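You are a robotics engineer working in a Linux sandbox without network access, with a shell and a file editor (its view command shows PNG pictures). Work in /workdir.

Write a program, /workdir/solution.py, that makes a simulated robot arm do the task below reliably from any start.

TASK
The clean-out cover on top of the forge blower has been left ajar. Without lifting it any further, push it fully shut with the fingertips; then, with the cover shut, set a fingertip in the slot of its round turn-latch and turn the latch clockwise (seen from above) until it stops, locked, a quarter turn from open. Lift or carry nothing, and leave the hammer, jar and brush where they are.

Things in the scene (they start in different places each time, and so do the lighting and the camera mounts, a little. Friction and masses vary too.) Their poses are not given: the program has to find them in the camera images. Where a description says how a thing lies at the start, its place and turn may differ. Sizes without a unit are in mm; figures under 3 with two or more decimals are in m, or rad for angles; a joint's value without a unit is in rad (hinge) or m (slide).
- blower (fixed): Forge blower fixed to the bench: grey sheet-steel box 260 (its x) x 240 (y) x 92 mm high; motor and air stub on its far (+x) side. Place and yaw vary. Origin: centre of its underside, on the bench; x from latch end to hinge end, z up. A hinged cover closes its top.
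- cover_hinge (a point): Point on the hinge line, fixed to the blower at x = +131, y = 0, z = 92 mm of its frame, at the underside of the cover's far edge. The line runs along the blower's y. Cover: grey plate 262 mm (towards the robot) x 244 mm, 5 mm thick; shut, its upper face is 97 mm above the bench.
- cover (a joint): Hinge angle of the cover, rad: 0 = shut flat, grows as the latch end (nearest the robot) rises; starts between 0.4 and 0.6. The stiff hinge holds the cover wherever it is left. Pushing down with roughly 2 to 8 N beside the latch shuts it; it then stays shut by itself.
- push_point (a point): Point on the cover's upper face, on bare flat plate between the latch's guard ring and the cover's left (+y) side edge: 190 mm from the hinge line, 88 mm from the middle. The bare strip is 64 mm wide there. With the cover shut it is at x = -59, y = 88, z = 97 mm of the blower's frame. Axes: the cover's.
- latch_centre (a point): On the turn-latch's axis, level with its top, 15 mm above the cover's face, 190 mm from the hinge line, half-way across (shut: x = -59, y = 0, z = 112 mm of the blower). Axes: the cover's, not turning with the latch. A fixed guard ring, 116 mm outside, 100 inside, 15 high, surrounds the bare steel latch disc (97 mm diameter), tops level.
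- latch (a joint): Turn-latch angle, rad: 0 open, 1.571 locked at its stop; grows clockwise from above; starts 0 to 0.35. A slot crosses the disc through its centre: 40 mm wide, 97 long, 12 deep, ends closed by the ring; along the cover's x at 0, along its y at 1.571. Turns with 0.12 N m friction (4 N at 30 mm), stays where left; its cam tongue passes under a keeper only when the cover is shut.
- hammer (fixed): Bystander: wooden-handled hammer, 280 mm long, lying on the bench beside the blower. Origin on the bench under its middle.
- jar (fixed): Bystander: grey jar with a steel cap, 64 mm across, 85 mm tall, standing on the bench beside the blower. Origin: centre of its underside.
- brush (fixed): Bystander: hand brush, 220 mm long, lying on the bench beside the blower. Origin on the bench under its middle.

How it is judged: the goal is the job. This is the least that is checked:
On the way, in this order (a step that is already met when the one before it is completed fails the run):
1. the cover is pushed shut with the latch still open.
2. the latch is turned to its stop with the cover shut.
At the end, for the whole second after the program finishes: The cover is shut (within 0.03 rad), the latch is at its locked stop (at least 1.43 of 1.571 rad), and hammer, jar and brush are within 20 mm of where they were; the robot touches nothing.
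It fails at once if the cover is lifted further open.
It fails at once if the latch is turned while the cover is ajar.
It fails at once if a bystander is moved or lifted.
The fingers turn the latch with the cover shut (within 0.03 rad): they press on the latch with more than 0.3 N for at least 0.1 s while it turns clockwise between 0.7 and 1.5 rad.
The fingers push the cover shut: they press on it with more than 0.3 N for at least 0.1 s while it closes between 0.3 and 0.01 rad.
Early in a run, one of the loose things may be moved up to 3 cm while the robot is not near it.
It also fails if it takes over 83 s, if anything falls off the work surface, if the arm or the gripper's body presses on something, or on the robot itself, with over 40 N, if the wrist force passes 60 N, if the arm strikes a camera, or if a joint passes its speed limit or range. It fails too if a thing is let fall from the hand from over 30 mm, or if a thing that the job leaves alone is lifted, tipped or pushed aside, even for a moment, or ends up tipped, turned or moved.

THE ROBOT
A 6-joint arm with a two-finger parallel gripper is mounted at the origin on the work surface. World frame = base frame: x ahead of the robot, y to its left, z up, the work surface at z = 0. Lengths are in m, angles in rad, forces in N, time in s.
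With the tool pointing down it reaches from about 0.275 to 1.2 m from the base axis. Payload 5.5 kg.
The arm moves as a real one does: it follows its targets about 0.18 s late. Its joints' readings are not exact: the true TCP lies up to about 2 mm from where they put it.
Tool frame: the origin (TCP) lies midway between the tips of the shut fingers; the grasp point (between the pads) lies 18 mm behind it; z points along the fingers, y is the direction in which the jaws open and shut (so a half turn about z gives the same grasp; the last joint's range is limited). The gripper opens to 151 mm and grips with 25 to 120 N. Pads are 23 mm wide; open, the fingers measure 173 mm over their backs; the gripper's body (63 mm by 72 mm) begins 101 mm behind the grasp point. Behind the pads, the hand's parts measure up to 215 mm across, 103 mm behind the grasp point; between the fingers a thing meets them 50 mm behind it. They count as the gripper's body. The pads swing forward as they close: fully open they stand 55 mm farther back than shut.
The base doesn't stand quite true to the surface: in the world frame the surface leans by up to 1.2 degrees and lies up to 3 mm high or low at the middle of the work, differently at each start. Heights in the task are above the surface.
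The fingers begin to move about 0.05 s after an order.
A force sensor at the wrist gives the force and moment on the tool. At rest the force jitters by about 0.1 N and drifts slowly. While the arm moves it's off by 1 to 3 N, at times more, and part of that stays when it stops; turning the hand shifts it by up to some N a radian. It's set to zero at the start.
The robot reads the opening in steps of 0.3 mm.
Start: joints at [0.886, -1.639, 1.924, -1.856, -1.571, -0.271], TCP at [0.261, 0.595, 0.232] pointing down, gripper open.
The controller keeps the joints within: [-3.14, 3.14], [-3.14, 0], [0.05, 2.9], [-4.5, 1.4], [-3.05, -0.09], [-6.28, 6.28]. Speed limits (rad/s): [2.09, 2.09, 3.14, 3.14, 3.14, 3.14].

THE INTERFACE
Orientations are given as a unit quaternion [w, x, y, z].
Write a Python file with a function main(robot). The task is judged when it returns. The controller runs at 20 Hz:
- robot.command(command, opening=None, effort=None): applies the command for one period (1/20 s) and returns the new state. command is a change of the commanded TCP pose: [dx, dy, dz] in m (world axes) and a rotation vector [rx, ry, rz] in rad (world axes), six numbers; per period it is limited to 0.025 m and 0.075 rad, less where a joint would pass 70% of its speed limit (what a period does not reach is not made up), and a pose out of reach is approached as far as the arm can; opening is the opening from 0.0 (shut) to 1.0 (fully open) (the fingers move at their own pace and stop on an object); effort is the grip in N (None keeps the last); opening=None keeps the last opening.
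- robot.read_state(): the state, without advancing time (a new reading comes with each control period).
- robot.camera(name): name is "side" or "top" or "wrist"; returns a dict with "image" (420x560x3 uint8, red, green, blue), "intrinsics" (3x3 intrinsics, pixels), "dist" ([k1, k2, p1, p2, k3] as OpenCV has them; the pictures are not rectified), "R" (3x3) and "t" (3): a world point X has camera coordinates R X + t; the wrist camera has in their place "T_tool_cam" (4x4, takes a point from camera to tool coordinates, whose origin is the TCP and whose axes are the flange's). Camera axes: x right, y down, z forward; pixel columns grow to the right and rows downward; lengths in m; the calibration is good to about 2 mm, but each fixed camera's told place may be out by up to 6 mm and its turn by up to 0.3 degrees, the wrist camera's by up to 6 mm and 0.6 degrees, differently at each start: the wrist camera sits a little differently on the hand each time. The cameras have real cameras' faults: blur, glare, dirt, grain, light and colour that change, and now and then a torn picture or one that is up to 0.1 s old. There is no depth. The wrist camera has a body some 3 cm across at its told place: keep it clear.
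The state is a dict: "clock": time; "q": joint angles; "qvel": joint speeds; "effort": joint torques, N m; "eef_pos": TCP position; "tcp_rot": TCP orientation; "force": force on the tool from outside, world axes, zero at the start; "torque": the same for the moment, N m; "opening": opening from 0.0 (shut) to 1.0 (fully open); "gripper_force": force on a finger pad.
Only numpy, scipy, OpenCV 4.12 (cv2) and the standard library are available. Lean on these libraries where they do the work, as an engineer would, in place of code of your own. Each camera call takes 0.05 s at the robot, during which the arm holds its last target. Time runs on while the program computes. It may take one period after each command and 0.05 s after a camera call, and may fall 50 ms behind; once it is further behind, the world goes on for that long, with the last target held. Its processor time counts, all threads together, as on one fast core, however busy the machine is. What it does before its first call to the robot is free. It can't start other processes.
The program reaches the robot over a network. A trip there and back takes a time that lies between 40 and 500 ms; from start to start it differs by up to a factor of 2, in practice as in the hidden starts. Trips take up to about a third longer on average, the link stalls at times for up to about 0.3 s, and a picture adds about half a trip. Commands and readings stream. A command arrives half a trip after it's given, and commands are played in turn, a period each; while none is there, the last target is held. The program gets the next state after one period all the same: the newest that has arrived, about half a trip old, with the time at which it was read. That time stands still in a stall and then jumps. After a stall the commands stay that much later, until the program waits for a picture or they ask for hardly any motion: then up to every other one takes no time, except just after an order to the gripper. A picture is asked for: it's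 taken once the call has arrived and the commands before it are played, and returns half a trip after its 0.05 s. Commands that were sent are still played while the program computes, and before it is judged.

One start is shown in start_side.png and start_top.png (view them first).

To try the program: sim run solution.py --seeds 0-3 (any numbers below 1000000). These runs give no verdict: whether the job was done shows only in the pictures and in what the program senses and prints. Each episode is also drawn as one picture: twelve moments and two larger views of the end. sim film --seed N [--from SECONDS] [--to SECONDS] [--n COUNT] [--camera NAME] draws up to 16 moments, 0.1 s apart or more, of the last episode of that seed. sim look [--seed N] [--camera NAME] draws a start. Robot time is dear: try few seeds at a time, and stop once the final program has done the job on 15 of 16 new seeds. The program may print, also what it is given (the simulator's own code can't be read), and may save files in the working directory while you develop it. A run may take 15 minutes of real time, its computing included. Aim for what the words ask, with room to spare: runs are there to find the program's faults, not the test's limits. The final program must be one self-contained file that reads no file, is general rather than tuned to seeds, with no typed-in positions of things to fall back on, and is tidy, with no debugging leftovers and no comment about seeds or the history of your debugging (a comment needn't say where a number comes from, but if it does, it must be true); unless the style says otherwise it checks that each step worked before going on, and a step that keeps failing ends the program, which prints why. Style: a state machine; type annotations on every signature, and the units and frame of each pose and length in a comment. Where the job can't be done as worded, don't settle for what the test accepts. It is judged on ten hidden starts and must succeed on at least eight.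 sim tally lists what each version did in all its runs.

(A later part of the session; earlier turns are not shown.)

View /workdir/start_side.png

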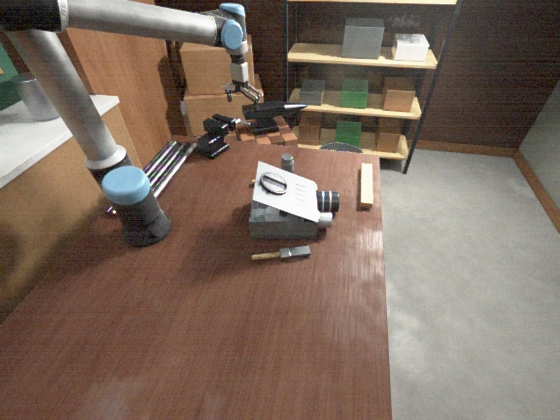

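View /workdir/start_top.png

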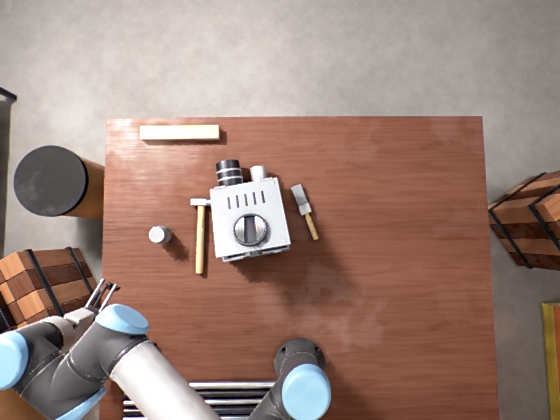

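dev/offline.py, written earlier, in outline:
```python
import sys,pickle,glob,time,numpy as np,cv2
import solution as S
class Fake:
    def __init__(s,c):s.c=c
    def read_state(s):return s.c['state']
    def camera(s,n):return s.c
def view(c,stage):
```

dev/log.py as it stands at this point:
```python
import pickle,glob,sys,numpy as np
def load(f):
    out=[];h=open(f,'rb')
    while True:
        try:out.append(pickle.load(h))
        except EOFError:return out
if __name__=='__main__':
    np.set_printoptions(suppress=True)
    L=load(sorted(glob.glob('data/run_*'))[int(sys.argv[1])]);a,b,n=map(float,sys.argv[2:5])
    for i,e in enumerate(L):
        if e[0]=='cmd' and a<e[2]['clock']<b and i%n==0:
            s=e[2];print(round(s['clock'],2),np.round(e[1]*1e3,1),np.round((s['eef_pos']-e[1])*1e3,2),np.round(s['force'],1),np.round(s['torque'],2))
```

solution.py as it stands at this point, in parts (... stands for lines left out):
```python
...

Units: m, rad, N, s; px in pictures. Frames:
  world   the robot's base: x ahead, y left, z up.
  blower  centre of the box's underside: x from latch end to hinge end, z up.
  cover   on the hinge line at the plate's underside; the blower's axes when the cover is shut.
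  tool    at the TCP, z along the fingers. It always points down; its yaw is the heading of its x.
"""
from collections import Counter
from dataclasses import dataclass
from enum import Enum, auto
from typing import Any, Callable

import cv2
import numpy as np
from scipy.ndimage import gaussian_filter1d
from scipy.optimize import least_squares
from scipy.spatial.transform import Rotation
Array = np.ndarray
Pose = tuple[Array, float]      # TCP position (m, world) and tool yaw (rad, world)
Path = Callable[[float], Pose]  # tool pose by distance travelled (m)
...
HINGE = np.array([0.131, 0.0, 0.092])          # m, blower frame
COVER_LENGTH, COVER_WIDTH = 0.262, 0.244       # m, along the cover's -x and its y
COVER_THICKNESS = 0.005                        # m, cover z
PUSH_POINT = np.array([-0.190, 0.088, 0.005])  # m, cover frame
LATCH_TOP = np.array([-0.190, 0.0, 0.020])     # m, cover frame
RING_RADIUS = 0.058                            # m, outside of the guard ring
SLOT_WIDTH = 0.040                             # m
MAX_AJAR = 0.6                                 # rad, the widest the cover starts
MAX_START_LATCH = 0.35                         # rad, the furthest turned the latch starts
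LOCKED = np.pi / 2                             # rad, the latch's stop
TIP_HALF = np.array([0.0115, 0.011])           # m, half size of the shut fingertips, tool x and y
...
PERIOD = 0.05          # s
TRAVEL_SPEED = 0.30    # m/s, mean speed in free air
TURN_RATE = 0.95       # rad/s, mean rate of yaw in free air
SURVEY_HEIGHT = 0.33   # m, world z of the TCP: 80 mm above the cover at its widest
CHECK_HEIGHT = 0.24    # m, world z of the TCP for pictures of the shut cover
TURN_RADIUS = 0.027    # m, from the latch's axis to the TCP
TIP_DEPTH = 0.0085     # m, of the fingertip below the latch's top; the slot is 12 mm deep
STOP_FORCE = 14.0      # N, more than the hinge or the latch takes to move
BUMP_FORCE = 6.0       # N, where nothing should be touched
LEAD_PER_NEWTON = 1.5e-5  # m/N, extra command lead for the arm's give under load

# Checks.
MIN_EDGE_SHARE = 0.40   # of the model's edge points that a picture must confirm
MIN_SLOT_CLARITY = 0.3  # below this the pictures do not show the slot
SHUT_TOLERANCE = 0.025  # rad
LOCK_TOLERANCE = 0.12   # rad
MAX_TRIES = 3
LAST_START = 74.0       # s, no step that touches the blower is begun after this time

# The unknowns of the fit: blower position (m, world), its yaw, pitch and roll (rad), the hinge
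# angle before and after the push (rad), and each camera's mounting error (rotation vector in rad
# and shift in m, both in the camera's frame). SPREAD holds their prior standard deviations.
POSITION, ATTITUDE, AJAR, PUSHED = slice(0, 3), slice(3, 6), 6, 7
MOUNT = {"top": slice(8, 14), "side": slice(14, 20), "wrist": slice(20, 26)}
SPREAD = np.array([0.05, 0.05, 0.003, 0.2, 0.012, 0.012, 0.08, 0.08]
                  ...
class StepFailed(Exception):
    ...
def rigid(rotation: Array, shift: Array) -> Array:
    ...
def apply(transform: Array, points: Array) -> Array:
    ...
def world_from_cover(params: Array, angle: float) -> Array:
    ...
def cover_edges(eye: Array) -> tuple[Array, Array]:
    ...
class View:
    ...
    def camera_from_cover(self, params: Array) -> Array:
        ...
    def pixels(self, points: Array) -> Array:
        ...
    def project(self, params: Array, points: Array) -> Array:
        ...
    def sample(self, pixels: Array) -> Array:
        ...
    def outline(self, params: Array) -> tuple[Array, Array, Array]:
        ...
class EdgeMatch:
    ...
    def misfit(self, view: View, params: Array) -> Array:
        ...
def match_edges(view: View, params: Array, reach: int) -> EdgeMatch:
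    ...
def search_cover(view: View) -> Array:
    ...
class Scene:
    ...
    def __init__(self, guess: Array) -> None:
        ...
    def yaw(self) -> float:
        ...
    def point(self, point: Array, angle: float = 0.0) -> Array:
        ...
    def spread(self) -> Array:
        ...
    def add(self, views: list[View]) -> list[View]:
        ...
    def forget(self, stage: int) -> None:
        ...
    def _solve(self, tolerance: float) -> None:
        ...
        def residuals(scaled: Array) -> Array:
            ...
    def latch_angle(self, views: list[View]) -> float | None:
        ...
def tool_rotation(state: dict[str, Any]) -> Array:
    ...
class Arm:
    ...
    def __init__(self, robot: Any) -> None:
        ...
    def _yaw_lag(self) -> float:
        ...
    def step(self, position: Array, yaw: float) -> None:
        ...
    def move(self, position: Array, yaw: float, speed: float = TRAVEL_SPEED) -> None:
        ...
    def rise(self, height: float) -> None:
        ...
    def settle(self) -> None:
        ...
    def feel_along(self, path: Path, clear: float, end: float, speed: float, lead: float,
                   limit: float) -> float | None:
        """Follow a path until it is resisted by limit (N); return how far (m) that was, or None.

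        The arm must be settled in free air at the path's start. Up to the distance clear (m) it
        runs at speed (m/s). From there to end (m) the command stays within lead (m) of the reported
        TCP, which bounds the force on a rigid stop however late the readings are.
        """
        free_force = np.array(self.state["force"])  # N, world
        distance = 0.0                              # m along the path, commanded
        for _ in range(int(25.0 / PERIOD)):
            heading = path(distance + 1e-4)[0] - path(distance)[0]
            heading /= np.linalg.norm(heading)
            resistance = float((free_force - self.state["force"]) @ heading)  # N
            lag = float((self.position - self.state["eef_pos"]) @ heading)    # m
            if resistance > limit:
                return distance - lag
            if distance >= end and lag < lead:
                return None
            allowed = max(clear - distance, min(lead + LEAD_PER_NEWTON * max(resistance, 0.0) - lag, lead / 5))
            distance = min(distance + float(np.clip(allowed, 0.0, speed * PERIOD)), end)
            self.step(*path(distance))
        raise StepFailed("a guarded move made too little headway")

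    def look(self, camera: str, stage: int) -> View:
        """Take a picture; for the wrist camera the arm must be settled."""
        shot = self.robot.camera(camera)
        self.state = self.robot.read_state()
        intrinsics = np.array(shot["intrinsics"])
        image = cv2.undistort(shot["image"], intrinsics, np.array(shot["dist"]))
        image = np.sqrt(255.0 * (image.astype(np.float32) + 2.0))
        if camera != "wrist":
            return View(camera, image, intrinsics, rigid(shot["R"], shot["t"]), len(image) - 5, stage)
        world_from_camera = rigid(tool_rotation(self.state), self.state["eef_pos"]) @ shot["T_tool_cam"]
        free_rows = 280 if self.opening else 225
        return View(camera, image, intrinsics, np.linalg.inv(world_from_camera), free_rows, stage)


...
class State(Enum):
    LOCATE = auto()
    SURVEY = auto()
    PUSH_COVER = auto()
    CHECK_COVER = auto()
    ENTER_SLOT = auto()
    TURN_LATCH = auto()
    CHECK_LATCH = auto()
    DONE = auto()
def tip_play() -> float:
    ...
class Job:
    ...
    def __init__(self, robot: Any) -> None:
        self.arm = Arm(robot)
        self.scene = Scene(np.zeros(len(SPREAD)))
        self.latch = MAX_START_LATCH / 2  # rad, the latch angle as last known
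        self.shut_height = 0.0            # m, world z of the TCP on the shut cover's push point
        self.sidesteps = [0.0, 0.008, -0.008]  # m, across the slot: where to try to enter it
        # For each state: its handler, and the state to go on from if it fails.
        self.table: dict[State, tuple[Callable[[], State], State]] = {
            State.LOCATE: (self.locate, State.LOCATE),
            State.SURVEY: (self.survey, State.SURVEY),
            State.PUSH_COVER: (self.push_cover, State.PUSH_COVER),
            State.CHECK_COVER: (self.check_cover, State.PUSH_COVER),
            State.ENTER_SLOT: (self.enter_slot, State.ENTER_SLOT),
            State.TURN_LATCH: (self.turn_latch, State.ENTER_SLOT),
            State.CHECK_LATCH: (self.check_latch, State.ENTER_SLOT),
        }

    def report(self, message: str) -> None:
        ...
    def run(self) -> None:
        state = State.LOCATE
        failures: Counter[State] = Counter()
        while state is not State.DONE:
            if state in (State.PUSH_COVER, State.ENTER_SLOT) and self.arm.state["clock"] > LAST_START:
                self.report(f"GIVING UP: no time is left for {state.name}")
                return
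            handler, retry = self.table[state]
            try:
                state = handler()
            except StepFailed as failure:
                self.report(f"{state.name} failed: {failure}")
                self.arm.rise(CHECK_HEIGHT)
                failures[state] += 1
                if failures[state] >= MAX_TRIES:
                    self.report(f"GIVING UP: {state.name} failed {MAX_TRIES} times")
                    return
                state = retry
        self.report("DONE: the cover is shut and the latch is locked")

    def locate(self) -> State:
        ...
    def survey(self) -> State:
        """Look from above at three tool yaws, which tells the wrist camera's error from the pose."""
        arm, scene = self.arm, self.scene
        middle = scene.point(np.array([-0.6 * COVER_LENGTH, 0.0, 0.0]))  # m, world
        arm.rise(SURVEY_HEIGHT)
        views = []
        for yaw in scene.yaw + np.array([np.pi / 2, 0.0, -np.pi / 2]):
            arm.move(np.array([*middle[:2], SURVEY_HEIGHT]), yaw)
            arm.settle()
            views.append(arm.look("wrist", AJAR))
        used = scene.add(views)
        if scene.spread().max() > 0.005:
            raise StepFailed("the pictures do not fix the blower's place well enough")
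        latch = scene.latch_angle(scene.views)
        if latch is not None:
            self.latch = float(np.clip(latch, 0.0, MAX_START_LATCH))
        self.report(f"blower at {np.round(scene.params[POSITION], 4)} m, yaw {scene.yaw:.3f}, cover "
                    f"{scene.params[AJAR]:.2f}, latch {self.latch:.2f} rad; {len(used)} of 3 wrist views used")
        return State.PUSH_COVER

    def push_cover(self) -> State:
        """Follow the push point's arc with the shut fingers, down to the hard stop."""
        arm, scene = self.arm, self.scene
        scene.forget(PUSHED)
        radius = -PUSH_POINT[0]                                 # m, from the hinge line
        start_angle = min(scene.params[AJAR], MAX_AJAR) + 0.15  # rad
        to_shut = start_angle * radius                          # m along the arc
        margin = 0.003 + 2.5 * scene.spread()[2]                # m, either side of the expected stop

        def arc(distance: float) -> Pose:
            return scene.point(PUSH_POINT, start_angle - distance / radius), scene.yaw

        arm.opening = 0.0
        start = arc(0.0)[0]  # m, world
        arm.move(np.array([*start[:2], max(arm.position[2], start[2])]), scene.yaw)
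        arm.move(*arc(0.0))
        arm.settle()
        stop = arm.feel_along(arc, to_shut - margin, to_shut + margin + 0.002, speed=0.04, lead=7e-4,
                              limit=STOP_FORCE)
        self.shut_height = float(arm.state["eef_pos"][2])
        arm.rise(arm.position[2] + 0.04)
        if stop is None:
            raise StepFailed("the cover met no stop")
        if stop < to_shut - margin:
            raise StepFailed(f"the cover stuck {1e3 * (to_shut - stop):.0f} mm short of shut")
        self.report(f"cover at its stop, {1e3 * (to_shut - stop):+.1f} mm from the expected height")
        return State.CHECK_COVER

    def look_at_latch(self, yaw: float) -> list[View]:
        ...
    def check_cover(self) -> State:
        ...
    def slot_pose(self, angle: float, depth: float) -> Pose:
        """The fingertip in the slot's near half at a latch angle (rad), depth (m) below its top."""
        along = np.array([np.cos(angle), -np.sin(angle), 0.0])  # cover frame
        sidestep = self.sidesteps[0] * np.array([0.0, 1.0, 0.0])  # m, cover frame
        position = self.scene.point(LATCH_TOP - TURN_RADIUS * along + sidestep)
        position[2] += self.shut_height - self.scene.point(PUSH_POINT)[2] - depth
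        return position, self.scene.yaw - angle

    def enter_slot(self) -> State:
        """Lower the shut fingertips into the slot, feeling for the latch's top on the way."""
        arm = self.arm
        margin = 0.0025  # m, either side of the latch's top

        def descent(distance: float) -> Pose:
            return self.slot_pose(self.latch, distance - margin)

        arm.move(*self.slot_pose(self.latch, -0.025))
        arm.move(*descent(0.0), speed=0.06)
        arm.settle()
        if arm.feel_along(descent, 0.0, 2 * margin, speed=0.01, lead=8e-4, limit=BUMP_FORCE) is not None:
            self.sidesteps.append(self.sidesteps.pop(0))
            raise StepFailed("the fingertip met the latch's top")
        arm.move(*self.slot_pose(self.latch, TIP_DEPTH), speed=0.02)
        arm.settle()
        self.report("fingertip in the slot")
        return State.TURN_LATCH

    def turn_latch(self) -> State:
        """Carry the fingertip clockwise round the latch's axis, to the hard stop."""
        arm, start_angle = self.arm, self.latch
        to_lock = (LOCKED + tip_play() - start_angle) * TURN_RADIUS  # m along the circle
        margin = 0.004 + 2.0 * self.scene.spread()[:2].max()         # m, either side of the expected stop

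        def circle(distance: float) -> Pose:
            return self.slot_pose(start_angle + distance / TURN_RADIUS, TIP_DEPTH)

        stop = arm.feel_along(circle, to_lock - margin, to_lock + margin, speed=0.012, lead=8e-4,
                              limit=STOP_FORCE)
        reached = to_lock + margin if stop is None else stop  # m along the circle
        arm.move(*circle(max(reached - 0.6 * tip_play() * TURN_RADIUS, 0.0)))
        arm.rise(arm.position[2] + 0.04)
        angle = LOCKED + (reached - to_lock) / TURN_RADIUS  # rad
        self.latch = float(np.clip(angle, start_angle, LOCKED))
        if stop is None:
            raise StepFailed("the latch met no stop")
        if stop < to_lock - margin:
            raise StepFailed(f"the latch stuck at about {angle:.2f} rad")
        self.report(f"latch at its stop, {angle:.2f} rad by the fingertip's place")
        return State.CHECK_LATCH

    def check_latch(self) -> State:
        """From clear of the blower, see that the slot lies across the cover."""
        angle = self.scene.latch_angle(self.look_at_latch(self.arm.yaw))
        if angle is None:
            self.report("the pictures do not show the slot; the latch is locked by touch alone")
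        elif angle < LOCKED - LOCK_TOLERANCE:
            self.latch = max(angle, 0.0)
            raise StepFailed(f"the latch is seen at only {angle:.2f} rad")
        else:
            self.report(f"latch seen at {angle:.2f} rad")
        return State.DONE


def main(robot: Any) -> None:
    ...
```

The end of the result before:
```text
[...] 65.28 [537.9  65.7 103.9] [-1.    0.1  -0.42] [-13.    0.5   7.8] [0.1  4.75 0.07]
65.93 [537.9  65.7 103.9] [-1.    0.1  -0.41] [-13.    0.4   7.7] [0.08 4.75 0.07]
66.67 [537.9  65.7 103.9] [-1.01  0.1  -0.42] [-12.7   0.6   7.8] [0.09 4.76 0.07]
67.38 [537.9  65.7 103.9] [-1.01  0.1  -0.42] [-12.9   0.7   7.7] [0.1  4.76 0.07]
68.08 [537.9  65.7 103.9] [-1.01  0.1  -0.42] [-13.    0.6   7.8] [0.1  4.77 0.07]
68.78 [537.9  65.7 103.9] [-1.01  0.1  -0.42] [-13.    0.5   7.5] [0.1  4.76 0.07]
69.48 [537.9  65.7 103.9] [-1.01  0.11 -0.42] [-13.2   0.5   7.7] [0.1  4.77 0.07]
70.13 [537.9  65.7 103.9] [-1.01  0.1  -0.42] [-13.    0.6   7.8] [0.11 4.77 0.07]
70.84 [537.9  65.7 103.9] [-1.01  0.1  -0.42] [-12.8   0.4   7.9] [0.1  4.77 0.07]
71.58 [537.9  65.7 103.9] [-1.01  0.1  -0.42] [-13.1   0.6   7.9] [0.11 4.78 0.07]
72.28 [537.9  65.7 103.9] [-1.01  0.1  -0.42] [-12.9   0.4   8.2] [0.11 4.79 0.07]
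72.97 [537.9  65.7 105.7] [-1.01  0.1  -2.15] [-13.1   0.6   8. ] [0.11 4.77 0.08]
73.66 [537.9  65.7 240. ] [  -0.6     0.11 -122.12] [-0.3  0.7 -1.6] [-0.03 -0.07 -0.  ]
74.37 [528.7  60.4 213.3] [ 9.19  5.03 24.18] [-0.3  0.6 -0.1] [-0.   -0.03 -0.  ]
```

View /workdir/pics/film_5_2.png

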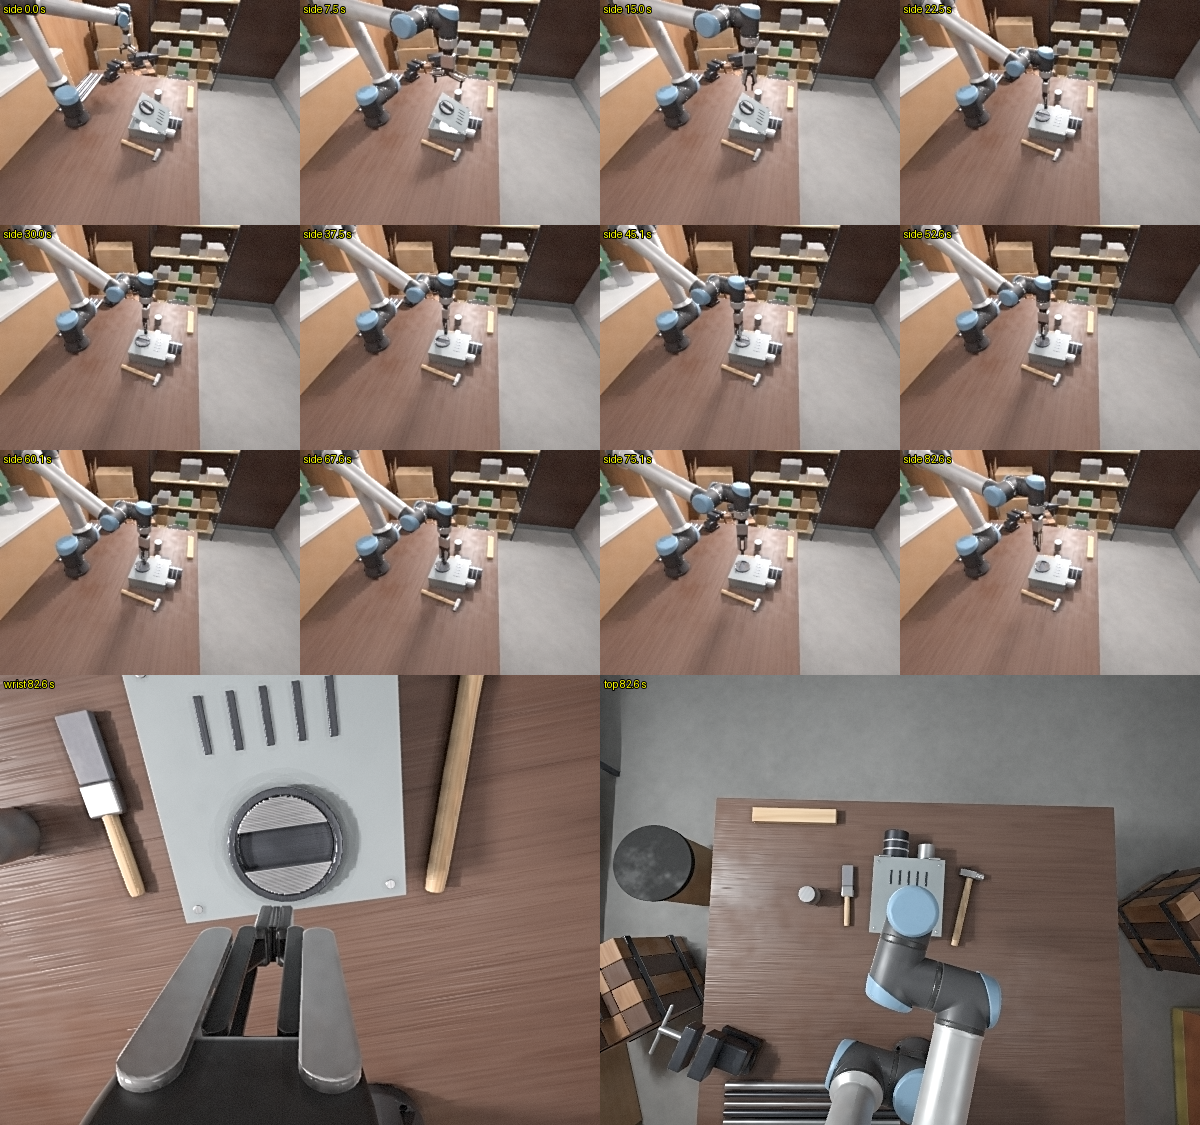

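```bash
cd /workdir; python3 - <<'E'
s=open('solution.py').read()
def rep(a,b):
    global s
    assert s.count(a)==1,a
    s=s.replace(a,b)
rep("LEAD_PER_NEWTON = 1.5e-5  # m/N, extra command lead for the arm's give under load\n",
"DOWN_LEAD = 0.0011     # m of command lead; the arm gives way at 20 to 35 N/mm downward\nSIDE_LEAD = 0.0020     # m of command lead; the arm gives way at about 13 N/mm sideways\n")
rep("LAST_START = 74.0       # s, no step that touches the blower is begun after this time","DEADLINE = 75.0         # s, leaves time to withdraw")
a=s.index("        free_force = np.array");b=s.index("    def look(self")
s=s[:a]+'''        free_force = np.array(self.state["force"])  # N, world
        distance = 0.0                              # m along the path, commanded
        recent: deque[float] = deque(maxlen=int(2.0 / PERIOD))
        while self.state["clock"] < DEADLINE:
            heading = path(distance + 1e-4)[0] - path(distance)[0]
            heading /= np.linalg.norm(heading)
            resistance = float((free_force - self.state["force"]) @ heading)  # N
            lag = float((self.position - self.state["eef_pos"]) @ heading)    # m
            recent.append(distance)
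            stalled = len(recent) == recent.maxlen and distance - recent[0] < lead / 5
            if resistance > limit or (stalled and resistance > limit / 2):
                return distance - lag
            if distance >= end and lag < lead / 2:
                return None
            allowed = max(clear - distance, min(lead - lag, lead / 12))
            distance = min(distance + float(np.clip(allowed, 0.0, speed * PERIOD)), end)
            self.step(*path(distance))
        raise StepFailed("the time ran out during a guarded move")

'''+s[b:]
rep('''"""Follow a path until it is resisted by limit (N); return how far (m) that was, or None.
''','''"""Follow a path until limit (N) resists or it stalls; return how far (m) that was, or None.
''')
rep("import Counter","import Counter, deque")
rep("speed=0.04, lead=7e-4,\n                              limit=STOP_FORCE)","speed=0.04,\n                              lead=DOWN_LEAD, limit=STOP_FORCE)")
rep("if arm.feel_along(descent, 0.0, 2 * margin, speed=0.01, lead=8e-4, limit=BUMP_FORCE) is not None:","bump = arm.feel_along(descent, 0.0, 2 * margin, speed=0.01, lead=DOWN_LEAD, limit=BUMP_FORCE)\n        if bump is not None:")
rep("speed=0.012, lead=8e-4,\n                              limit=STOP_FORCE)","speed=0.012,\n                              lead=SIDE_LEAD, limit=STOP_FORCE)")
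rep('''            if state in (State.PUSH_COVER, State.ENTER_SLOT) and self.arm.state["clock"] > LAST_START:
''','''            if self.arm.state["clock"] > DEADLINE:
                self.arm.rise(CHECK_HEIGHT)
''')
rep("(self.turn_latch, State.ENTER_SLOT)","(self.turn_latch, State.CHECK_LATCH)")
rep('''        self.sidesteps = [0.0, 0.008, -0.008]  # m, across the slot: where to try to enter it
''','''        self.sidesteps = [0.0, 0.008, -0.008]  # m, across the slot: where to try to enter it
        self.sidestep = np.zeros(3)       # m, cover frame: the one in use
        self.felt_lock = False            # whether the latch's stop was met where it should be
''')
rep('''        sidestep = self.sidesteps[0] * np.array([0.0, 1.0, 0.0])  # m, cover frame
''','')
rep("along + sidestep)","along + self.sidestep)")
rep('''        margin = 0.0025  # m, either side of the latch's top
''','''        margin = 0.0025  # m, either side of the latch's top
        self.sidestep = self.sidesteps[0] * np.array([np.sin(self.latch), np.cos(self.latch), 0.0])
''')
rep('''        margin = 0.004 + 2.0 * self.scene.spread()[:2].max()         # m, either side of the expected stop
''','''        doubt = 2.0 * self.scene.spread()[:2].max() + abs(self.sidesteps[0])  # m
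        margin = 0.004 + doubt  # m, either side of the expected stop
        self.felt_lock = False
''')
rep('''        self.report(f"latch at its stop''','''        self.felt_lock = True
        self.report(f"latch at its stop''')
rep('''        if angle is None:
            self.report("the pictures do not show the slot;''','''        if angle is None and not self.felt_lock:
            raise StepFailed("the latch was neither felt nor seen to be locked")
        if angle is None:
            self.report("the pictures do not show the slot;''')
rep('''self.report(f"blower at {np.round(scene.params[POSITION], 4)} m, yaw {scene.yaw:.3f}, cover "
                    f"{scene.params[AJAR]:.2f}, latch {self.latch:.2f} rad; {len(used)} of 3 wrist views used")''',
'''x, y, _ = scene.params[POSITION]  # m, world
        self.report(f"blower at ({x:.3f}, {y:.3f}) m, yaw {scene.yaw:.2f}, cover {scene.params[AJAR]:.2f}, "
                    f"latch {self.latch:.2f} rad; {len(used)} of {len(views)} wrist views used")''')
open('solution.py','w').write(s)
E
cat solution.py dev/rec_tail.py > dev/rec.py; sim run dev/rec.py --seeds 5-6;sim run dev/rec.py --seeds 12
```

```text
seed 5: ran (46.57 s, 0.92 s of it while the program computed)
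  peaks (forces smoothed over 0.04 s; joint_speed as a share of its limit): {'wrist_N': 22.12, 'joint_speed': 0.38}
  printed:
    /workdir/data/run_1799216651220.pkl
     11.7 s  blower at (0.571, 0.172) m, yaw -0.13, cover 0.50, latch 0.24 rad; 3 of 3 wrist views used
     25.9 s  cover at its stop, +1.8 mm from the expected height
     28.4 s  cover seen at +0.003 rad
     34.5 s  fingertip in the slot
     42.6 s  latch at its stop, 1.59 rad by the fingertip's place
     45.0 s  latch seen at 1.58 rad
     45.0 s  DONE: the cover is shut and the latch is locked
seed 6: ran (48.07 s, 1.24 s of it while the program computed)
  peaks (forces smoothed over 0.04 s; joint_speed as a share of its limit): {'wrist_N': 26.2, 'joint_speed': 0.47}
  printed:
    /workdir/data/run_1799216651221.pkl
     13.2 s  blower at (0.504, -0.111) m, yaw -0.22, cover 0.45, latch 0.30 rad; 3 of 3 wrist views used
     26.4 s  cover at its stop, +2.1 mm from the expected height
     29.1 s  cover seen at +0.015 rad
     35.4 s  fingertip in the slot
     43.9 s  latch at its stop, 1.60 rad by the fingertip's place
     46.6 s  latch seen at 1.58 rad
     46.6 s  DONE: the cover is shut and the latch is locked
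seed 5 drawn, picture: /workdir/pics/film_7_5.png
seed 6 drawn, picture: /workdir/pics/film_7_6.png
2 run
seed 12: ran (50.96 s, 0.88 s of it while the program computed)
  peaks (forces smoothed over 0.04 s; joint_speed as a share of its limit): {'wrist_N': 26.34, 'joint_speed': 0.38}
  printed:
    /workdir/data/run_1799216713799.pkl
     11.7 s  blower at (0.486, 0.213) m, yaw 0.04, cover 0.57, latch 0.10 rad; 3 of 3 wrist views used
     29.2 s  cover at its stop, -3.3 mm from the expected height
     31.9 s  cover seen at -0.010 rad
     38.5 s  fingertip in the slot
     46.6 s  latch at its stop, 1.58 rad by the fingertip's place
     49.3 s  latch seen at 1.58 rad
     49.3 s  DONE: the cover is shut and the latch is locked
seed 12 drawn, picture: /workdir/pics/film_8_12.png
1 run
```

```bash
cd /workdir; cat > dev/replay.py <<'E'
import sys;sys.path.insert(0,'dev')
from offline import *;from log import load
rows=[]
for f in sorted(glob.glob('data/run_*'))[int(sys.argv[1]):]:
    P=[e[1] for e in load(f) if e[0]=='pic'];V=[view(c,S.AJAR if i<5 else S.PUSHED) for i,c in enumerate(P)]
    sc=S.Scene(S.search_cover(V[0]));print(f)
    for g in (V[:2],V[2:5],V[5:7]):print(len(sc.add(g)),sc.params[:8],sc.spread(),sc.point(S.LATCH_TOP))
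    w=[draw(sc,v) for v in [V[0],V[2],V[3],V[5],V[6]]+V[7:9]];w+=[w[0]*0]*(7-len(w))
    rows.append(cv2.resize(np.hstack(w),None,fx=.55,fy=.55,interpolation=cv2.INTER_AREA))
cv2.imwrite('pics/m.png',np.vstack(rows))
E
python3 dev/replay.py 0
```

View /workdir/pics/m.png

View /workdir/pics/film_7_6.png

```text
data/run_1799216466302.pkl
2 [ 0.593   0.0375  0.0007 -0.0413 -0.002   0.0028  0.5293 -0.    ] [0.004  0.0046 0.0027] [0.5339 0.0396 0.1126]
3 [ 0.588   0.0384  0.0005 -0.0511 -0.0015  0.01    0.5269 -0.    ] [0.0011 0.0009 0.0022] [0.5289 0.0403 0.1124]
2 [ 0.588   0.0384  0.0005 -0.049  -0.0018  0.0096  0.5266 -0.0047] [0.0011 0.0008 0.0022] [0.5289 0.0402 0.1124]
data/run_1799216651220.pkl
2 [ 0.5682  0.1687  0.0018 -0.1327 -0.0047  0.0107  0.503  -0.    ] [0.0041 0.0048 0.0027] [0.509  0.1754 0.1135]
3 [ 0.5707  0.1719  0.0001 -0.1314 -0.0013  0.0187  0.5009 -0.    ] [0.0011 0.0009 0.0022] [0.5118 0.1776 0.112 ]
2 [ 0.5707  0.1715  0.0001 -0.1269 -0.0012  0.0153  0.5011  0.0031] [0.0011 0.0008 0.0022] [0.5118 0.1773 0.112 ]
data/run_1799216651221.pkl
2 [ 0.5046 -0.11    0.0015 -0.217  -0.0032 -0.0032  0.4439  0.    ] [0.0039 0.0043 0.0027] [ 0.4467 -0.0969  0.1133]
3 [ 0.5044 -0.1106  0.0027 -0.2219 -0.0056 -0.0019  0.4544 -0.    ] [0.0011 0.0009 0.0022] [ 0.4463 -0.0973  0.1144]
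2 [ 0.5043 -0.1108  0.0028 -0.2198 -0.0053 -0.0036  0.4545  0.0151] [0.0011 0.0008 0.0022] [ 0.4462 -0.0974  0.1144]
data/run_1799216713799.pkl
2 [ 0.4838  0.2155  0.0012  0.0411 -0.0001 -0.0032  0.5546 -0.    ] [0.0041 0.0049 0.0027] [0.4248 0.2135 0.1131]
3 [ 0.4862  0.2127  0.0022  0.0367 -0.002  -0.0069  0.5713  0.    ] [0.0011 0.0009 0.0022] [0.427  0.2114 0.1141]
2 [ 0.4863  0.2122  0.0023  0.0405 -0.0024 -0.0106  0.5713 -0.0095] [0.0011 0.0008 0.0022] [0.4271 0.211  0.1142]
```

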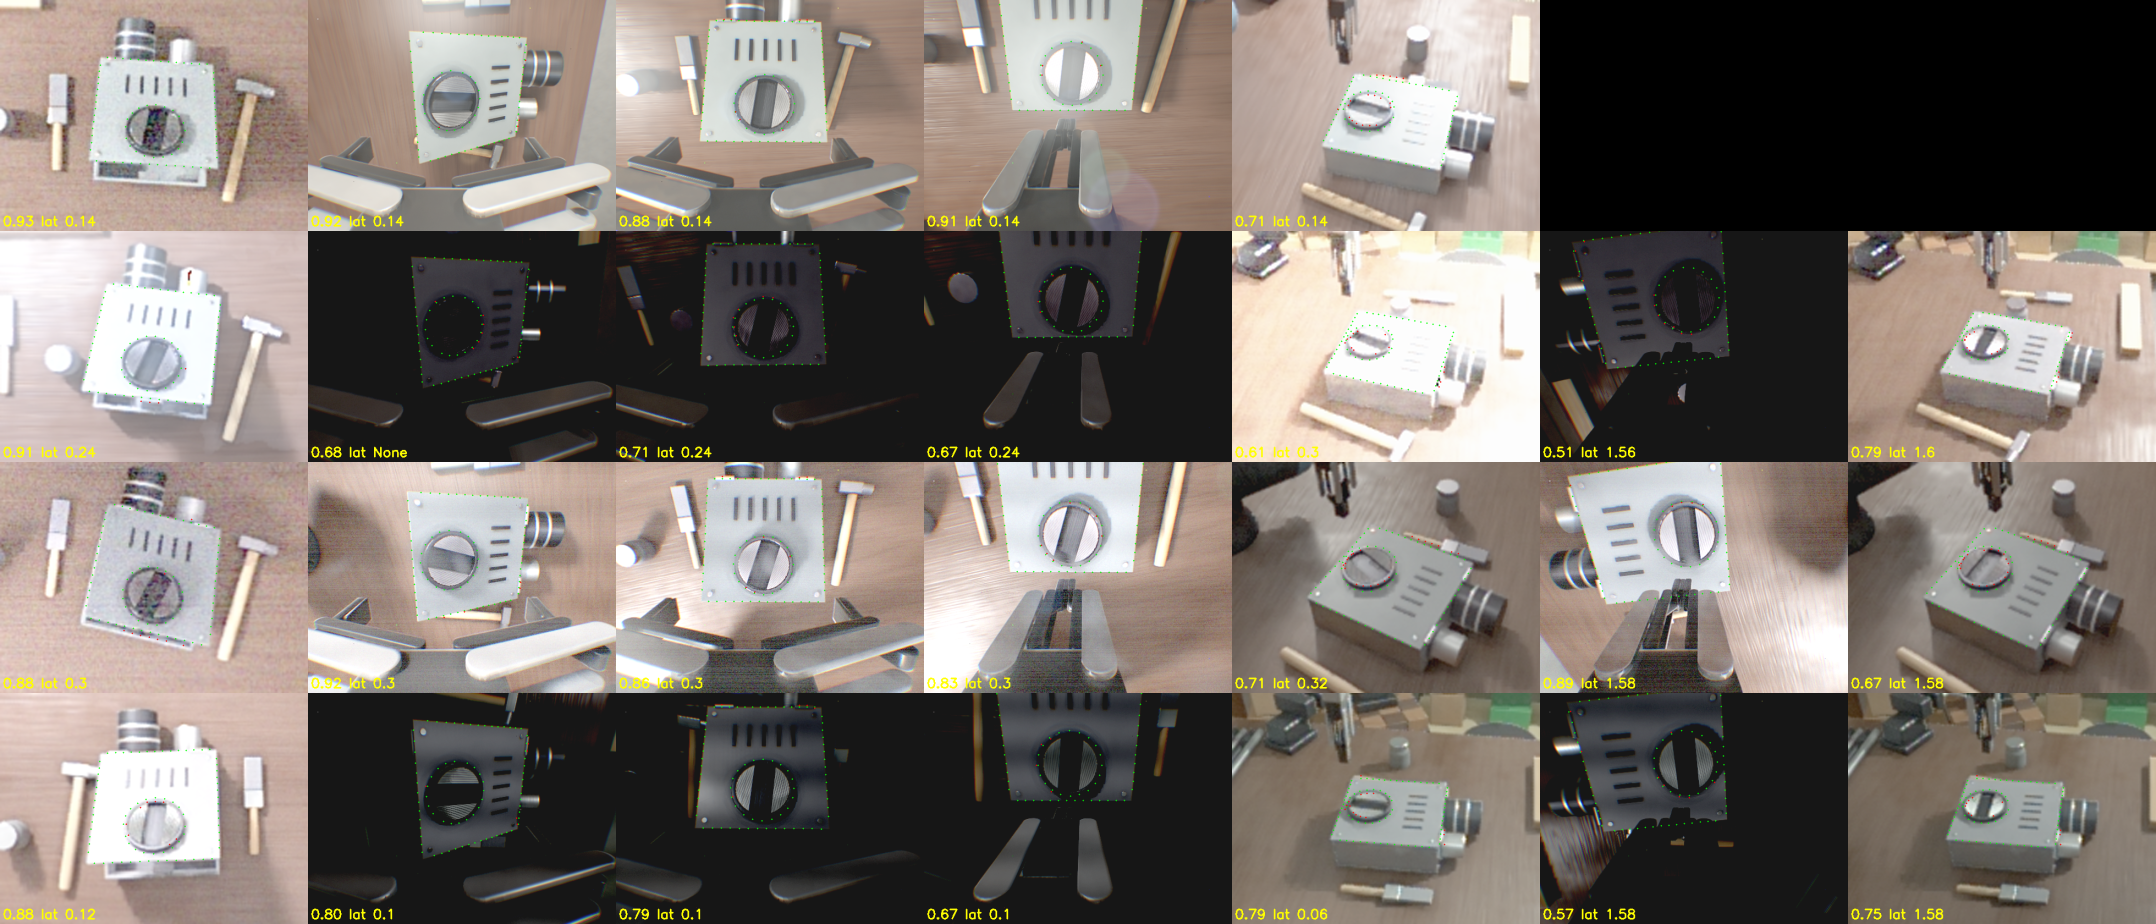

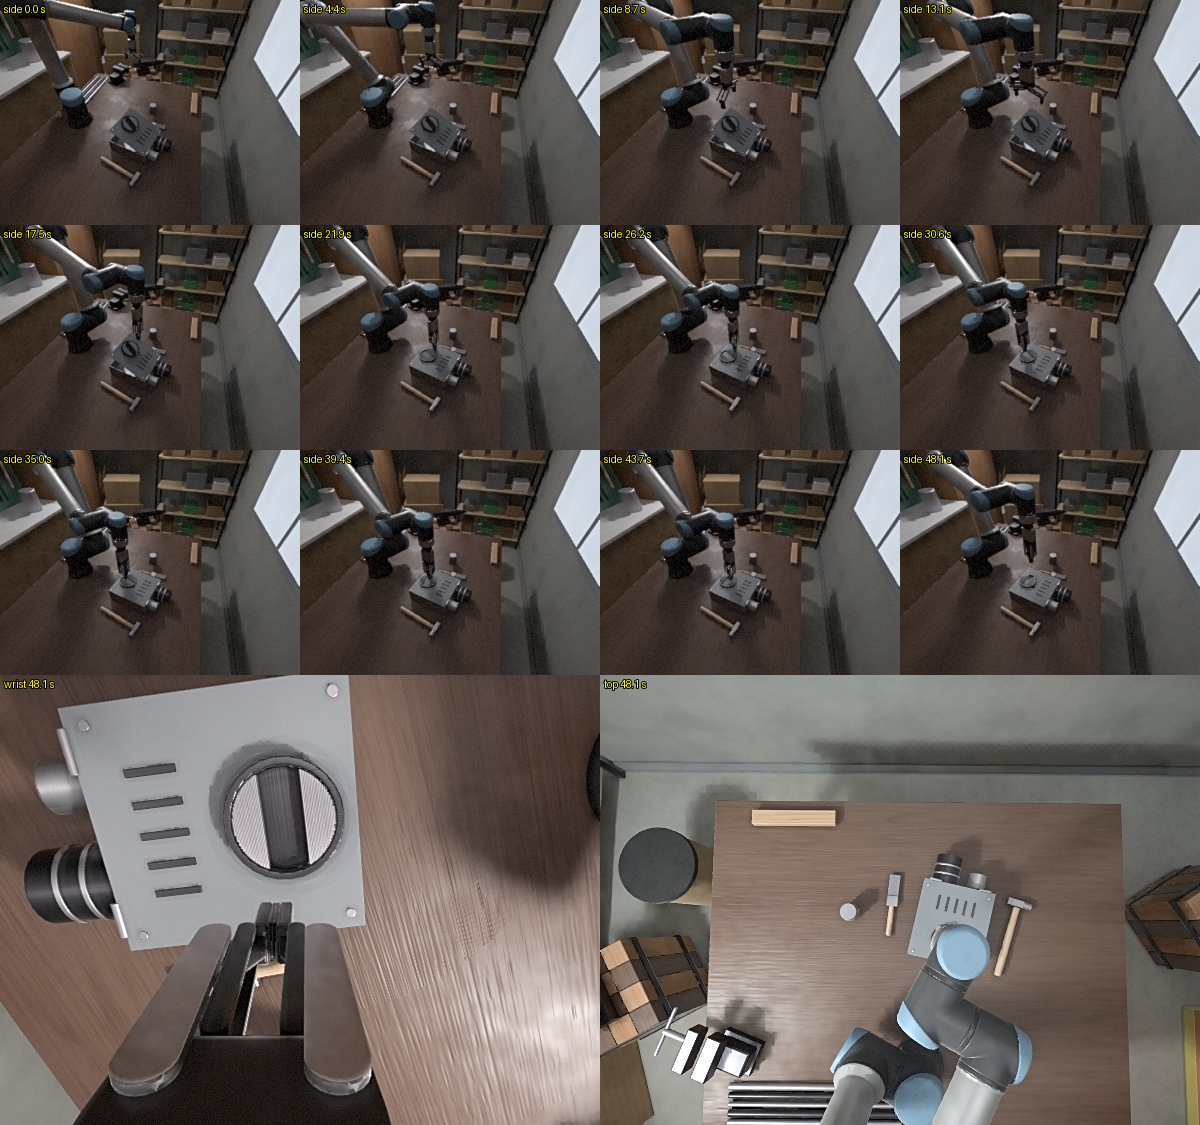

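```bash
cd /workdir; python3 - <<'E'
s=open('solution.py').read()
def rep(a,b):
    global s
    assert s.count(a)==1,a
    s=s.replace(a,b)
rep("SHUT_TOLERANCE = 0.025  # rad","SHUT_TOLERANCE = 0.04   # rad, by sight, which cannot tell the hinge angle from the bench's lean")
rep('''        if scene.spread().max() > 0.005:
            raise StepFailed("the pictures do not fix the blower's place well enough")''','''        if len({view.camera for view in scene.views}) < 2:
            raise StepFailed("no second camera confirms the blower's place")''')
open('solution.py','w').write(s)
E
mkdir -p data/tops; for s in $(seq 20 51); do f=$(sim look --seed $s --camera top | cut -d' ' -f2); mv $f data/tops/$s.png; done
cat > dev/tops.py <<'E'
import sys;sys.path.insert(0,'dev')
from offline import *
c=pickle.load(open(glob.glob('data/p2*')[0],'rb'))['pics'][0];w=[]
for f in sorted(glob.glob('data/tops/*')):
    c['image']=cv2.imread(f)[...,::-1].copy();v=view(c,S.AJAR);g=S.search_cover(v);sc=S.Scene(g);n=len(sc.add([v]))
    fp=[]
    for d in ([.05,.04],[0,-.3],[-.06,.1]):
        b=g.copy();b[:2]+=d;fp.append(len(S.Scene(b).add([v])))
    print(f,n,sc.params[[0,1,3,6]],'false',fp);w.append(cv2.resize(draw(sc,v),None,fx=.45,fy=.45,interpolation=cv2.INTER_AREA))
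cv2.imwrite('pics/m.png',np.vstack([np.hstack(w[i:i+8]) for i in range(0,32,8)]))
E
python3 dev/tops.py
```

View /workdir/pics/m.png

```text
data/tops/20.png 1 [0.5448 0.1085 0.0569 0.3848] false [0, 0, 0]
data/tops/21.png 1 [ 0.6136  0.0501 -0.2818  0.421 ] false [0, 0, 0]
data/tops/22.png 1 [ 0.4849 -0.0867  0.1505  0.4355] false [1, 0, 0]
data/tops/23.png 1 [ 0.5818  0.0657 -0.165   0.5106] false [0, 0, 0]
data/tops/24.png 1 [0.5641 0.0132 0.0131 0.4451] false [0, 0, 0]
data/tops/25.png 1 [ 0.5035 -0.0784 -0.0093  0.5635] false [0, 0, 1]
data/tops/26.png 1 [ 0.5193 -0.0187  0.1197  0.4437] false [0, 0, 0]
data/tops/27.png 1 [ 0.6166 -0.094  -0.095   0.44  ] false [1, 0, 0]
data/tops/28.png 1 [ 0.6161  0.0921 -0.3622  0.5022] false [0, 0, 0]
data/tops/29.png 1 [ 0.5537 -0.066  -0.1703  0.3659] false [0, 0, 0]
data/tops/30.png 1 [ 0.5468 -0.1004  0.0507  0.5397] false [1, 1, 1]
data/tops/31.png 1 [ 0.608  -0.0634  0.0618  0.4363] false [0, 0, 1]
data/tops/32.png 1 [ 0.5487  0.0551 -0.2111  0.3905] false [0, 0, 0]
data/tops/33.png 1 [ 0.575  -0.0521 -0.3924  0.4259] false [1, 0, 0]
data/tops/34.png 1 [0.5191 0.1402 0.1942 0.408 ] false [1, 0, 0]
data/tops/35.png 1 [ 0.4927 -0.032   0.234   0.469 ] false [1, 0, 0]
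data/tops/36.png 1 [ 0.5771 -0.0519 -0.2027  0.4766] false [0, 0, 0]
data/tops/37.png 1 [0.4929 0.1114 0.2054 0.5368] false [0, 0, 0]
data/tops/38.png 1 [ 0.5288 -0.0547  0.1083  0.4588] false [0, 0, 1]
data/tops/39.png 1 [ 0.5393 -0.0277 -0.2597  0.584 ] false [1, 0, 0]
data/tops/40.png 1 [ 0.5781  0.0469 -0.2862  0.5493] false [0, 0, 0]
data/tops/41.png 1 [0.64   0.1646 0.4662 0.5327] false [1, 0, 1]
data/tops/42.png 1 [0.6227 0.1152 0.3982 0.3831] false [1, 0, 0]
data/tops/43.png 1 [ 0.5617 -0.1035  0.0863  0.524 ] false [0, 0, 1]
data/tops/44.png 1 [ 0.4922 -0.1031  0.3903  0.5775] false [1, 0, 1]
data/tops/45.png 1 [0.517  0.0525 0.1696 0.5415] false [0, 0, 1]
data/tops/46.png 1 [ 0.5325 -0.1517 -0.1228  0.3978] false [1, 0, 0]
data/tops/47.png 1 [ 0.5277  0.0807 -0.3276  0.4717] false [1, 0, 0]
data/tops/48.png 1 [0.5833 0.0637 0.3012 0.522 ] false [1, 0, 1]
data/tops/49.png 1 [ 0.4672 -0.0737  0.0293  0.5495] false [1, 0, 0]
data/tops/50.png 1 [0.5666 0.0893 0.2726 0.3639] false [1, 0, 1]
data/tops/51.png 1 [ 0.5414 -0.131  -0.5129  0.5764] false [1, 0, 0]
```

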